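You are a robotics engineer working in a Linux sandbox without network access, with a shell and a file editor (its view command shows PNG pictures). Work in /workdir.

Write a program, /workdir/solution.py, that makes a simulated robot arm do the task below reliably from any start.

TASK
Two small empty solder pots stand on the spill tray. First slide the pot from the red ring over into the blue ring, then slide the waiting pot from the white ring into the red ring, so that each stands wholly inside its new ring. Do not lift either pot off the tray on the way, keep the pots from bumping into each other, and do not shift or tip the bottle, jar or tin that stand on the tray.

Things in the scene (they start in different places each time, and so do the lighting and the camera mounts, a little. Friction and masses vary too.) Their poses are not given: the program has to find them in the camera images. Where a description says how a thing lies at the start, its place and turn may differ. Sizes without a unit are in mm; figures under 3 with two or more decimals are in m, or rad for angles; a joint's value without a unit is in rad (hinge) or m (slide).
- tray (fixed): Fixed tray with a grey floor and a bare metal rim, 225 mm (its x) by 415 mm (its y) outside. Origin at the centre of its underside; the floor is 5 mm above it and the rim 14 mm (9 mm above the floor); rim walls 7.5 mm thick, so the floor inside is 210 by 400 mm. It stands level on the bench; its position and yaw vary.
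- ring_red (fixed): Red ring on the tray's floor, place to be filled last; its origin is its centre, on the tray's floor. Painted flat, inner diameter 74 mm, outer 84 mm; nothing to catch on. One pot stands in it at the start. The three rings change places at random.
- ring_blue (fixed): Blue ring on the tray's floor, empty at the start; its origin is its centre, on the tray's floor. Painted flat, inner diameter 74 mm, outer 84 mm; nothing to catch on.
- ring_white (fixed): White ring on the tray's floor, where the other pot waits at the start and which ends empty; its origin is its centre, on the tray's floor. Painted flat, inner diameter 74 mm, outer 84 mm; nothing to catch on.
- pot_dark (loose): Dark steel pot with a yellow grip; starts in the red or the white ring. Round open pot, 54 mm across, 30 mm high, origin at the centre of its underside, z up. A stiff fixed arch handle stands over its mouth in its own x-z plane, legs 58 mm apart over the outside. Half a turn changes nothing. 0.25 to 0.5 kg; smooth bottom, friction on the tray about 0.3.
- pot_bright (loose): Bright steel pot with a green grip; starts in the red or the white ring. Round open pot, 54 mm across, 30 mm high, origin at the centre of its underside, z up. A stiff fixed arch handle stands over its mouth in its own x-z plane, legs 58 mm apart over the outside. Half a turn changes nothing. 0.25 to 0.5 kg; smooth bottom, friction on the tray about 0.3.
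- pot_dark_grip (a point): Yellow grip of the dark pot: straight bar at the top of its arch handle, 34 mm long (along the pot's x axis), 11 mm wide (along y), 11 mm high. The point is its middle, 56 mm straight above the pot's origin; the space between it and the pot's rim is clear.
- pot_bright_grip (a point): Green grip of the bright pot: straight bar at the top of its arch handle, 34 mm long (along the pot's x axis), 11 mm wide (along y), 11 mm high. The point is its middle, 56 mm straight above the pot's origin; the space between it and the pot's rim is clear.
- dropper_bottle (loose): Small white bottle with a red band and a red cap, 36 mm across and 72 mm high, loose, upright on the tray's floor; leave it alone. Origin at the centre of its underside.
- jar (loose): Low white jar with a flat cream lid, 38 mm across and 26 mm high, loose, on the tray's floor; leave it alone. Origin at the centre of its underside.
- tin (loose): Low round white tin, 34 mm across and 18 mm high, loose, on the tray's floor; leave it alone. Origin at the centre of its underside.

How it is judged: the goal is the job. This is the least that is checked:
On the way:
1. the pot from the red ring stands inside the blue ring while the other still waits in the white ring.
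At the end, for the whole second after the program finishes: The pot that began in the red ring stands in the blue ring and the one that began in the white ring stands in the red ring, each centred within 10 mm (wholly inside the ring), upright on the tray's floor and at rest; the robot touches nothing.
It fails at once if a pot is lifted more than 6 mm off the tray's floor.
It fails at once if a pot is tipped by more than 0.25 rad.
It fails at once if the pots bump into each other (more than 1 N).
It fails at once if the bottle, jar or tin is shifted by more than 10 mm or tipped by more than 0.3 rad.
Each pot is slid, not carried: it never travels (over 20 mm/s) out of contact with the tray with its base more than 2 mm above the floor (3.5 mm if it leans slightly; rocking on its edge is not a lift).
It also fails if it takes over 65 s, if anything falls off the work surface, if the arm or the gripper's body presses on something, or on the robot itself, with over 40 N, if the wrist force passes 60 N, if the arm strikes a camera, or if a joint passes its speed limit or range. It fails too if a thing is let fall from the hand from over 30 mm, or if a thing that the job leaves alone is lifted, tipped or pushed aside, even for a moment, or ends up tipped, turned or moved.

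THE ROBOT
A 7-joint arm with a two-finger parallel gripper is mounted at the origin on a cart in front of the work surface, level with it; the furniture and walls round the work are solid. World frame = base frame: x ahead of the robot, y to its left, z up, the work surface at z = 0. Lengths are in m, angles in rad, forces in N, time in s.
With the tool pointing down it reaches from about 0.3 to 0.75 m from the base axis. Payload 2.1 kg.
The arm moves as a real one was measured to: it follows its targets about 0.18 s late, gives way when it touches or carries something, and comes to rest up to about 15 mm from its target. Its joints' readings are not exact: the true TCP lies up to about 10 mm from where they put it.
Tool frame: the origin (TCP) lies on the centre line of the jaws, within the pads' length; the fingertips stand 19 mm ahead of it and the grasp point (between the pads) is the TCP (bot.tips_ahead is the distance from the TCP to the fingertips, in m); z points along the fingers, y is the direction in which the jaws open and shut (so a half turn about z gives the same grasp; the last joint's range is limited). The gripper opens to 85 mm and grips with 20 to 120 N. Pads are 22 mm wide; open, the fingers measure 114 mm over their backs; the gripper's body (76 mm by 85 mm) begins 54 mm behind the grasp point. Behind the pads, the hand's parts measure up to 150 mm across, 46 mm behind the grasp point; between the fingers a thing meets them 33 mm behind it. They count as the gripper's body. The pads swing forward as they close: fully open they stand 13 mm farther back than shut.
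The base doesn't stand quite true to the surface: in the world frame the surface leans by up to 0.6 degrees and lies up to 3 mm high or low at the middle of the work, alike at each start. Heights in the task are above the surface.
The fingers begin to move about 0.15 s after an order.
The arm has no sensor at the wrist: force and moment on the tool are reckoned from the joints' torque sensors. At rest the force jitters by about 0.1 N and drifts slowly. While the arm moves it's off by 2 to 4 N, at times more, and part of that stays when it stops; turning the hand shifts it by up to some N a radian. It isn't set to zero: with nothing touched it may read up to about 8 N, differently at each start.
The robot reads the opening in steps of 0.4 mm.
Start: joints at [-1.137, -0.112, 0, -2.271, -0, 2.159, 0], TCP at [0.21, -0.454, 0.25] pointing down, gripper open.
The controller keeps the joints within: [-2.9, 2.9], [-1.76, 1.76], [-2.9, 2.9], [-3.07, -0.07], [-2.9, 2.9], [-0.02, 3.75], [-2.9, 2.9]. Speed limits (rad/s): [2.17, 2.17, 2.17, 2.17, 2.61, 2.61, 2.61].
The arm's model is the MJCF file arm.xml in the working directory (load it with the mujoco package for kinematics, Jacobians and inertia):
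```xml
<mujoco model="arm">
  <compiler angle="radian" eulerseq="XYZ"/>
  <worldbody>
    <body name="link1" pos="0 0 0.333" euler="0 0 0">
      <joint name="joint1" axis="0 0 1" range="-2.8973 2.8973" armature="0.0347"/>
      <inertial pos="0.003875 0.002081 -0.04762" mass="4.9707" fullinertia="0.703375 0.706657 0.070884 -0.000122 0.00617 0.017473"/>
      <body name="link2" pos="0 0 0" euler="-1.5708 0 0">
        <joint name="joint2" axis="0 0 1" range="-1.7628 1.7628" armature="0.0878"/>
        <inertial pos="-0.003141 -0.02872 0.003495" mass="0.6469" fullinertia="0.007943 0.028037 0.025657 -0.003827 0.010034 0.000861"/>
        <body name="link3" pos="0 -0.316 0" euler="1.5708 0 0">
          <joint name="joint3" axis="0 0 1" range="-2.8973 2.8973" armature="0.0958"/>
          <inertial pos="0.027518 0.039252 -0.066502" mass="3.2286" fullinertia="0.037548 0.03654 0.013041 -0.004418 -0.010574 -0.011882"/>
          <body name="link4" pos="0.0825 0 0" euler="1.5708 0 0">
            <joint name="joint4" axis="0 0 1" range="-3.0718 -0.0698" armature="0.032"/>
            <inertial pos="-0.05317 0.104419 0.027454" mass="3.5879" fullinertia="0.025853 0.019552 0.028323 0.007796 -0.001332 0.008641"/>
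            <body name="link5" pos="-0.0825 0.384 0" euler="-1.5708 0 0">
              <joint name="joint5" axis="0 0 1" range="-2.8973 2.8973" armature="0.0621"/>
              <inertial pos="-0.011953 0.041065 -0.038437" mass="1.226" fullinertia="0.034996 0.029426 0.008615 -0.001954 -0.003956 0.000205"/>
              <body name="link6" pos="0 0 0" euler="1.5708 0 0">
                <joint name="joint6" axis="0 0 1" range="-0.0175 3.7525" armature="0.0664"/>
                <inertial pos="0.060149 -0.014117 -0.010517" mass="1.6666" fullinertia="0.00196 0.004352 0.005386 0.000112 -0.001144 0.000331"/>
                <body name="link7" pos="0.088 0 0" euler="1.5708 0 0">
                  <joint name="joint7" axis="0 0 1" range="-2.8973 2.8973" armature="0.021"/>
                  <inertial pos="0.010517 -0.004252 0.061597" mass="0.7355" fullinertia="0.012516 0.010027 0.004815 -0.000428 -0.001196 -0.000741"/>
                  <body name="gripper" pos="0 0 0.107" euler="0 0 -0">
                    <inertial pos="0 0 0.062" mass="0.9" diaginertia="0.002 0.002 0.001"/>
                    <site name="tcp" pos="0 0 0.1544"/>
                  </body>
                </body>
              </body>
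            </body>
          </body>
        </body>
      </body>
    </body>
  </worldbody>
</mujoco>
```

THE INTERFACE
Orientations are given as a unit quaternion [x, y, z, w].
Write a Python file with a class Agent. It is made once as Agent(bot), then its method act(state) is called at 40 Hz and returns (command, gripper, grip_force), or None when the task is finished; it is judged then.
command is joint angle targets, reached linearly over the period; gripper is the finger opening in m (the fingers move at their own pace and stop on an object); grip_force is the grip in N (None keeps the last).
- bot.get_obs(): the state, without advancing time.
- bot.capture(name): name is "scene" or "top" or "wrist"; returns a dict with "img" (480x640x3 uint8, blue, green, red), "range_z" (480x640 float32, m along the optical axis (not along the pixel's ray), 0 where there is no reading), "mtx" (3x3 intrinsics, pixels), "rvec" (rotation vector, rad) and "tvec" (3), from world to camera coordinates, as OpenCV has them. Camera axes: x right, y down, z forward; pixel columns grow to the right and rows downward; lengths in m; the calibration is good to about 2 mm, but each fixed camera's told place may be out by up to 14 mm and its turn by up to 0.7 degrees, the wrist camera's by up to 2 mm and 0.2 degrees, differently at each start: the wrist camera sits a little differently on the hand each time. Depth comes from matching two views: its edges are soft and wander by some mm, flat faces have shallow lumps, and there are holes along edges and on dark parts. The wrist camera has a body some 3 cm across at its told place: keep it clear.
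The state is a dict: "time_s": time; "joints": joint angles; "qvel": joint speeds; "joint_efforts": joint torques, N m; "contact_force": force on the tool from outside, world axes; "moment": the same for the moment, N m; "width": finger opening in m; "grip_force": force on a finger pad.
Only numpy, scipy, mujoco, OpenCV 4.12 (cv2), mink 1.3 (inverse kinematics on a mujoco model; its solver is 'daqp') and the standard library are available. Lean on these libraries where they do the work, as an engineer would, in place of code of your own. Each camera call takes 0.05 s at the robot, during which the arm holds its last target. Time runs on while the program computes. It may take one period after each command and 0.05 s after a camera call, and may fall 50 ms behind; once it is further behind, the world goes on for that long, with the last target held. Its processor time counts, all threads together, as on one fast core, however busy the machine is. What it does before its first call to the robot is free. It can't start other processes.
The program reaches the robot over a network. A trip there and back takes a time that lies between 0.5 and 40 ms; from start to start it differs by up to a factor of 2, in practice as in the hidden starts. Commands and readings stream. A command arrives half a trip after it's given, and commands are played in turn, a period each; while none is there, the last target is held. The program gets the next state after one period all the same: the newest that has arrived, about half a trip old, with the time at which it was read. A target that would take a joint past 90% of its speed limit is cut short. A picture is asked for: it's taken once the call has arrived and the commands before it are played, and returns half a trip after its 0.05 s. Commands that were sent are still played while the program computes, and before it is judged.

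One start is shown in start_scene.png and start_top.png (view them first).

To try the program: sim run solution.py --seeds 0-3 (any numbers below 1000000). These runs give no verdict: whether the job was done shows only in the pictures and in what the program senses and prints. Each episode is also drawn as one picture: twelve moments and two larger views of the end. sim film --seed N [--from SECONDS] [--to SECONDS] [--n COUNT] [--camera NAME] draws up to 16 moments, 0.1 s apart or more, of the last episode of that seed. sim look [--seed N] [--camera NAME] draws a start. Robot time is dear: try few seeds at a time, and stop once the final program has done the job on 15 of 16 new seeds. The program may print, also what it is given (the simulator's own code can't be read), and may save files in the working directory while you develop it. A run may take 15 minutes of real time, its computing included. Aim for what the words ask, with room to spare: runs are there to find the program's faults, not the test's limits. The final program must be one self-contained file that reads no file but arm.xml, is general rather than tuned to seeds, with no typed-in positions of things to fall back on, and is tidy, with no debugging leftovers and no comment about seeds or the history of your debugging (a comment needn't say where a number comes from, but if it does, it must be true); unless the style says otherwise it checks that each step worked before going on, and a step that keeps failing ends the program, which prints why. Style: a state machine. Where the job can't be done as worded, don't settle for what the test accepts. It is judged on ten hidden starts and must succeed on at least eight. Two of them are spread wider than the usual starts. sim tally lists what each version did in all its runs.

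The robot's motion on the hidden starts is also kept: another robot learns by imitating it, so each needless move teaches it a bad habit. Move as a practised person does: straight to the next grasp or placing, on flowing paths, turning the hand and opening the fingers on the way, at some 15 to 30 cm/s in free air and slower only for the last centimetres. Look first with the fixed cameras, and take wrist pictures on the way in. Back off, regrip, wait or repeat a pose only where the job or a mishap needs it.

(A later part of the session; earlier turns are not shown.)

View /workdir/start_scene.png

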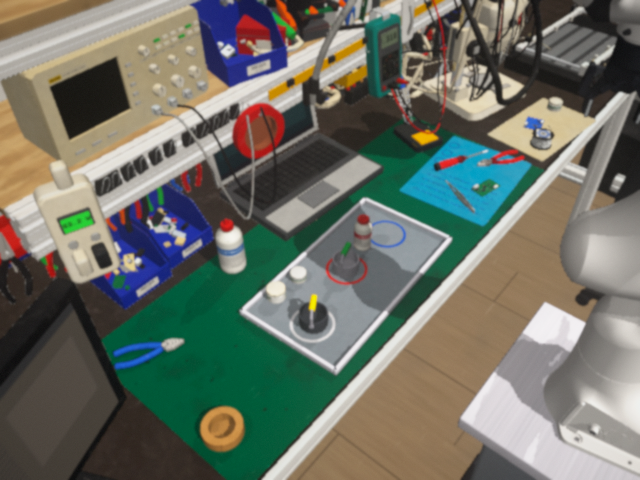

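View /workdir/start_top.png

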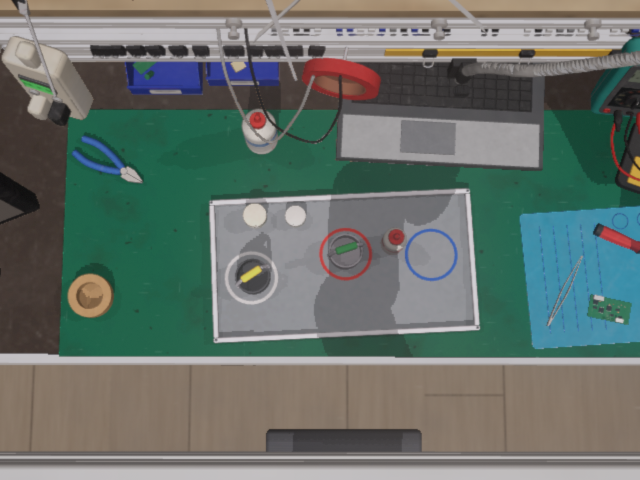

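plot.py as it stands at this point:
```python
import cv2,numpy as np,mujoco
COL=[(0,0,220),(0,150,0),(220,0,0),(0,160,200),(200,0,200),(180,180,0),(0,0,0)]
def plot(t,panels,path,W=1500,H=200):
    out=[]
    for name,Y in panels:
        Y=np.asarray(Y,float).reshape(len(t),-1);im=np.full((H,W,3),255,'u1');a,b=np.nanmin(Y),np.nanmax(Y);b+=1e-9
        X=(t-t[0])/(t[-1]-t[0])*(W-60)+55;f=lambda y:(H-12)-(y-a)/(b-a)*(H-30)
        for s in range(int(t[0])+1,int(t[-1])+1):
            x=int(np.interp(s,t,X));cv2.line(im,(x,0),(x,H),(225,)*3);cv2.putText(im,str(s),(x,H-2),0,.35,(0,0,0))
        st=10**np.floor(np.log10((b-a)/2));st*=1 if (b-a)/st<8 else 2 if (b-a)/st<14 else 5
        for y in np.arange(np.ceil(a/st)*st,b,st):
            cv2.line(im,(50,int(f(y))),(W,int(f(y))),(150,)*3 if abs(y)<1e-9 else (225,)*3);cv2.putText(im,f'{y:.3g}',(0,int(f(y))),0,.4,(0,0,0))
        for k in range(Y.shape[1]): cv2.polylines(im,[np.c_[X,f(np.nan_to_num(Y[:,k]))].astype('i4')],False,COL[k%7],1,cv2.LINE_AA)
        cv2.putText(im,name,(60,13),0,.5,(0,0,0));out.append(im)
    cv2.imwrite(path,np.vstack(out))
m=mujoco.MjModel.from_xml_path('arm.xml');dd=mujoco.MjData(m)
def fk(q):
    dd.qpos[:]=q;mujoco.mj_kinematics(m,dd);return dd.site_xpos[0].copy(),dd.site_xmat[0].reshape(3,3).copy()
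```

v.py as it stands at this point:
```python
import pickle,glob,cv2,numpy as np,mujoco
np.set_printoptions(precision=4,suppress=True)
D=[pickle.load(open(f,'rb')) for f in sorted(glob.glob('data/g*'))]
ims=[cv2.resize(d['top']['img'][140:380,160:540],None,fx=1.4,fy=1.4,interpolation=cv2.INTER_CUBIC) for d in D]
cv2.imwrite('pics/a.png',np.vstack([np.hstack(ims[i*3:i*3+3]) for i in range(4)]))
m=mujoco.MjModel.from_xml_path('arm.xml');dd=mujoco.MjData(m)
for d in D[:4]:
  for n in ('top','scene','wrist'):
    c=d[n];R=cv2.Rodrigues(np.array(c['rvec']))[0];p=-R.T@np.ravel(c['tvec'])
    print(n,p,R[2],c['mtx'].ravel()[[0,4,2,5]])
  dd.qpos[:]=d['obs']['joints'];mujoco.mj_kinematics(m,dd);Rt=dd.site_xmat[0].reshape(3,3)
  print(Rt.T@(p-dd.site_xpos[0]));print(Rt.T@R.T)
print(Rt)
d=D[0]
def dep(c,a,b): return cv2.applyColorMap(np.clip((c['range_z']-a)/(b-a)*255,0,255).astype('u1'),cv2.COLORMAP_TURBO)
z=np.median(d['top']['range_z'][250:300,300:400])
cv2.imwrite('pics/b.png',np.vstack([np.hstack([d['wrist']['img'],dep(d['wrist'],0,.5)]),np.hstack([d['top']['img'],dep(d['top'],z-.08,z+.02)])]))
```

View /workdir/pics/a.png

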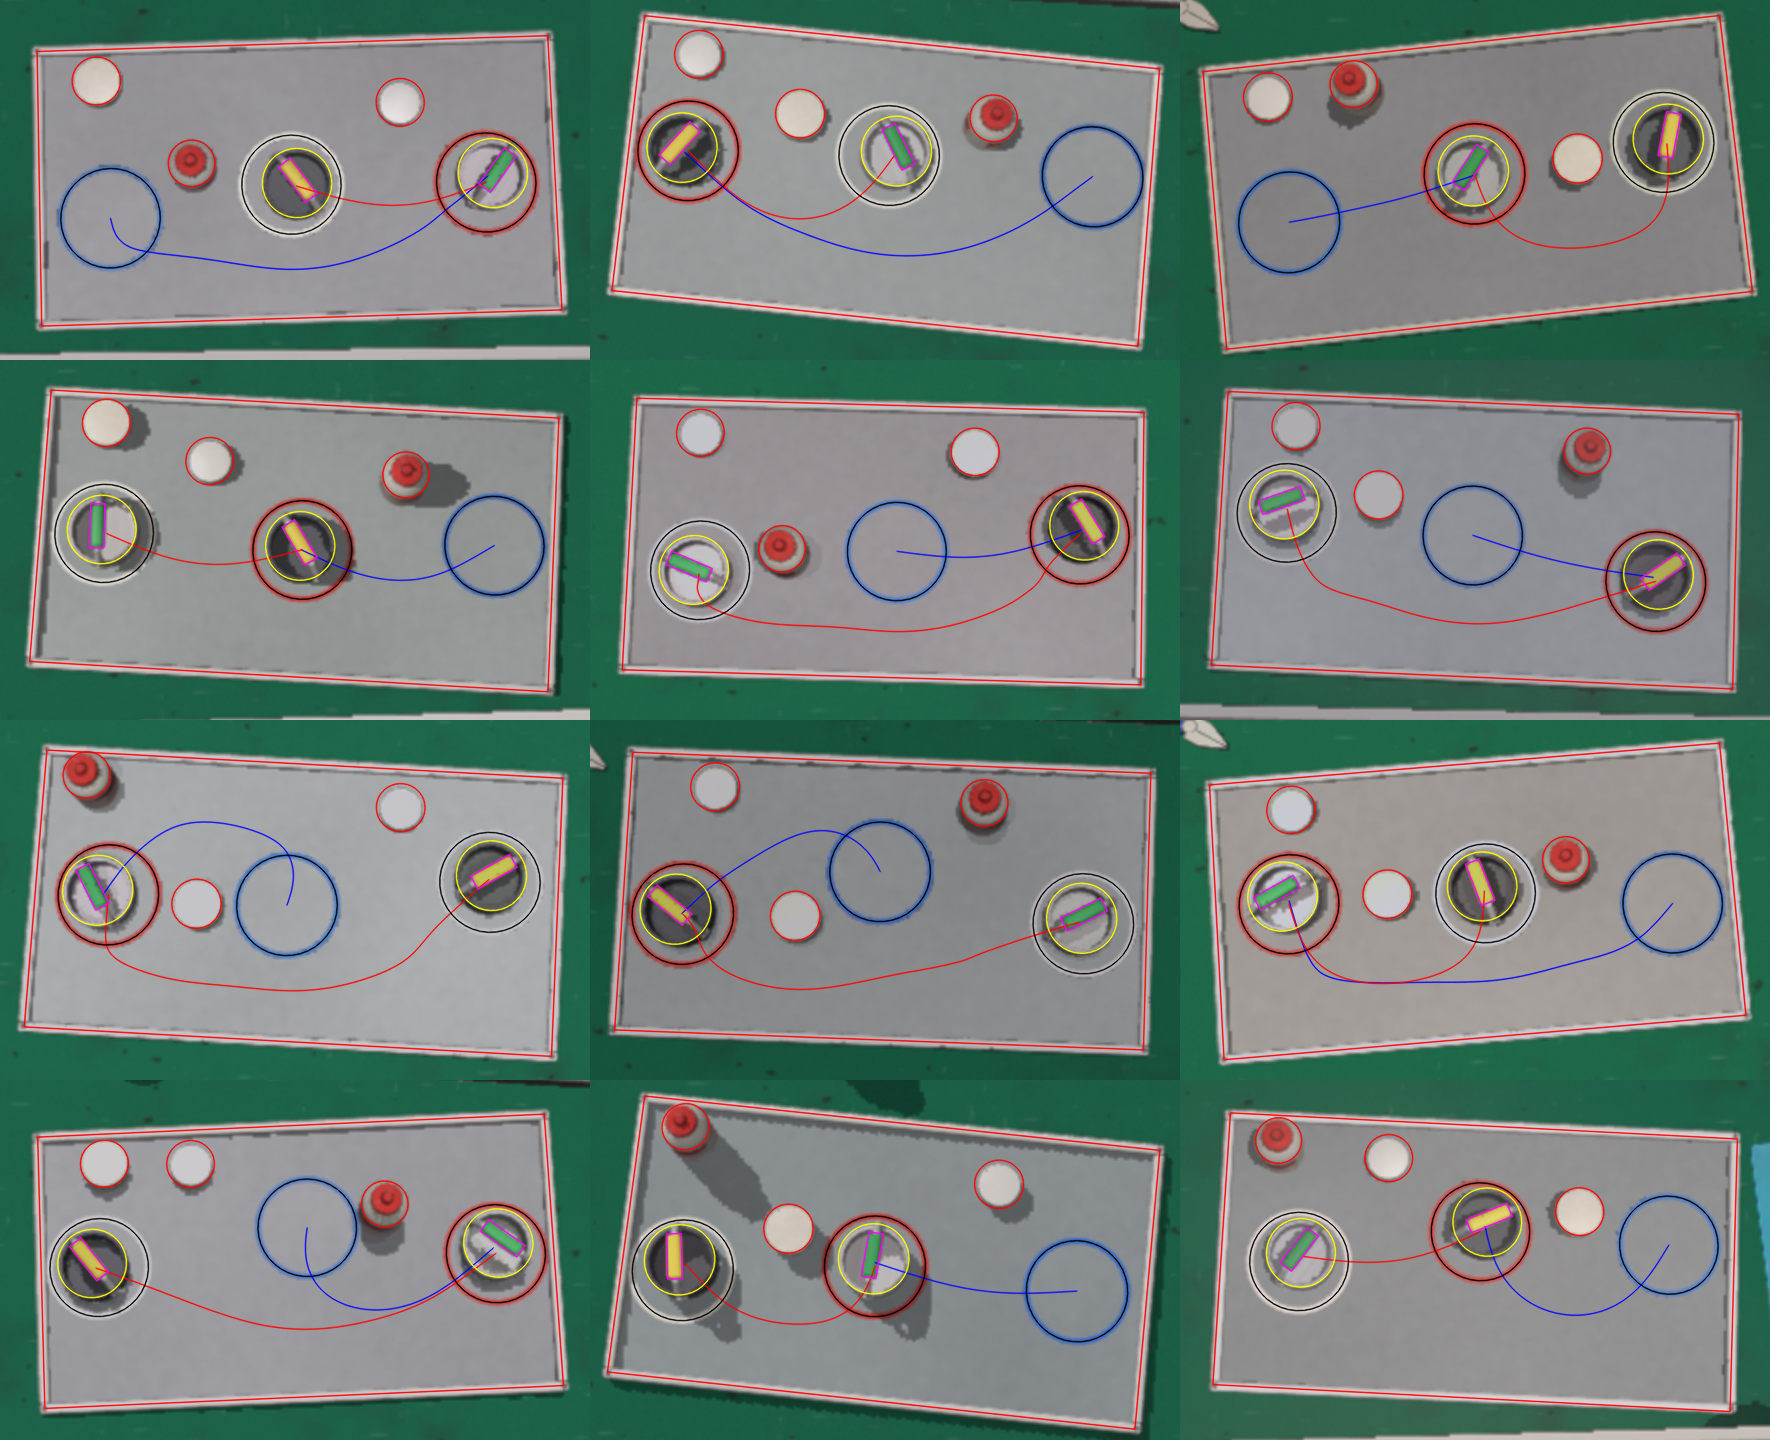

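```bash
cd /workdir; cat > wrap.txt <<'E'

import pickle as _pk, time as _tm
_Base=Agent
class _Bot:
    def __init__(s,b): s.b=b; s.shots=[]; s.t=0
    def capture(s,n):
        r=s.b.capture(n); s.shots.append((s.t,n,r)); return r
class Agent(_Base):
    def __init__(s,bot):
        s.raw=bot; super().__init__(_Bot(bot)); s.log=[]
    def act(s,st):
        s.bot.t=st['time_s']; r=super().act(st)
        if r is None:
            d=dict(log=s.log,shots=s.bot.shots,top=s.bot.shots[0][2],end=s.raw.capture('top'),endscene=s.raw.capture('scene'))
            f=f'data/r{_tm.time_ns()}.pkl'; _pk.dump(d,open(f,'wb')); print(f); return None
        g=s.machine.gi_yieldfrom; F=s.frame; name=g.__name__
        gap=s._planner(s.move).gaps(s.pot.xy[None])[:,0] if name=='slide' and len(s.log)%4==0 else None
        s.log.append(dict(st=st,cmd=r[0],name=name,pose=s.arm.pose.copy(),tcp=s.arm.tcp.copy(),err=s.arm.error.copy(),trim=s.arm.trim.copy(),h=s._height(),load=s._load(),fr=np.r_[F.shift,F.turn,F.plane],pot=s.pot.xy.copy(),ring=s.ring,gap=gap,hold=s.hold,move=s.move))
        return r
E
cat > an.py <<'E'
import pickle,glob,sys
from plot import *
np.set_printoptions(precision=1,suppress=True,linewidth=170)
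f=sys.argv[1] if len(sys.argv)>1 else sorted(glob.glob('data/r*'))[-1]
d=pickle.load(open(f,'rb'));L=d['log'];A=lambda k:np.array([l[k] for l in L]);t=np.array([l['st']['time_s'] for l in L])
n=A('name');print([(str(n[i]),round(float(t[i]),2)) for i in range(len(n)) if i==0 or n[i]!=n[i-1]],t[-1])
print('pauses',[(round(float(t[i]),2),round(float(x),3)) for i,x in enumerate(np.diff(t)) if x>.03])
v=np.gradient(A('tcp'),t,axis=0)
plot(t,[('speed, vz',np.c_[np.linalg.norm(v,axis=1),v[:,2]]),('err mm',A('err')[:,:3]*1e3),('err mrad',A('err')[:,3:]*1e3),('height',np.minimum(A('h'),.07)*1e3),('load',A('load')),('frame shift',(A('fr')-A('fr')[-1])[:,:2].clip(-.01,.01)*1e3),('w',[[l['st']['width']*1e3,l['st']['grip_force']] for l in L]),('qd',[l['st']['qvel'] for l in L])],'pics/b.png',H=175)
ims=[cv2.putText(s[2]['img'].copy(),f'{s[0]:.1f}',(5,25),0,.8,(0,0,255),2) for s in d['shots'][1:]]+[d['end']['img'],d['endscene']['img']]
while len(ims)%4: ims.append(ims[0]*0)
cv2.imwrite('pics/a.png',cv2.resize(np.vstack([np.hstack(ims[i:i+4]) for i in range(0,len(ims),4)]),None,fx=.75,fy=.75,interpolation=cv2.INTER_AREA))
E
cat solution.py wrap.txt > dev.py; sim run dev.py --seeds 0; python an.py
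```

View /workdir/pics/a.png

View /workdir/pics/b.png

```text
seed 0: ran (18.12 s, 0.1 s of it while the program computed)
  peaks (forces smoothed over 0.04 s; joint_speed as a share of its limit): {'wrist_N': 9.59, 'joint_speed': 0.42}
  printed:
    The yellow-gripped pot stands in the blue ring, 3.4 mm off centre.
    The green-gripped pot stands in the red ring, 2.0 mm off centre.
    Done: both pots stand in their new rings.
    data/r1799217132945273142.pkl
seed 0 drawn, picture: /workdir/pics/film_15_0.png
1 run
[('survey', 0.0), ('reach', 0.18), ('grasp', 4.07), ('slide', 4.37), ('release', 9.07), ('rise', 9.32), ('reach', 9.8), ('grasp', 12.01), ('slide', 12.31), ('release', 15.6), ('rise', 15.85)] 16.625
pauses [(0.0, 0.183), (2.76, 0.092), (3.2, 0.092), (6.04, 0.092), (7.36, 0.092), (9.8, 0.092), (10.89, 0.092), (13.98, 0.092)]
```

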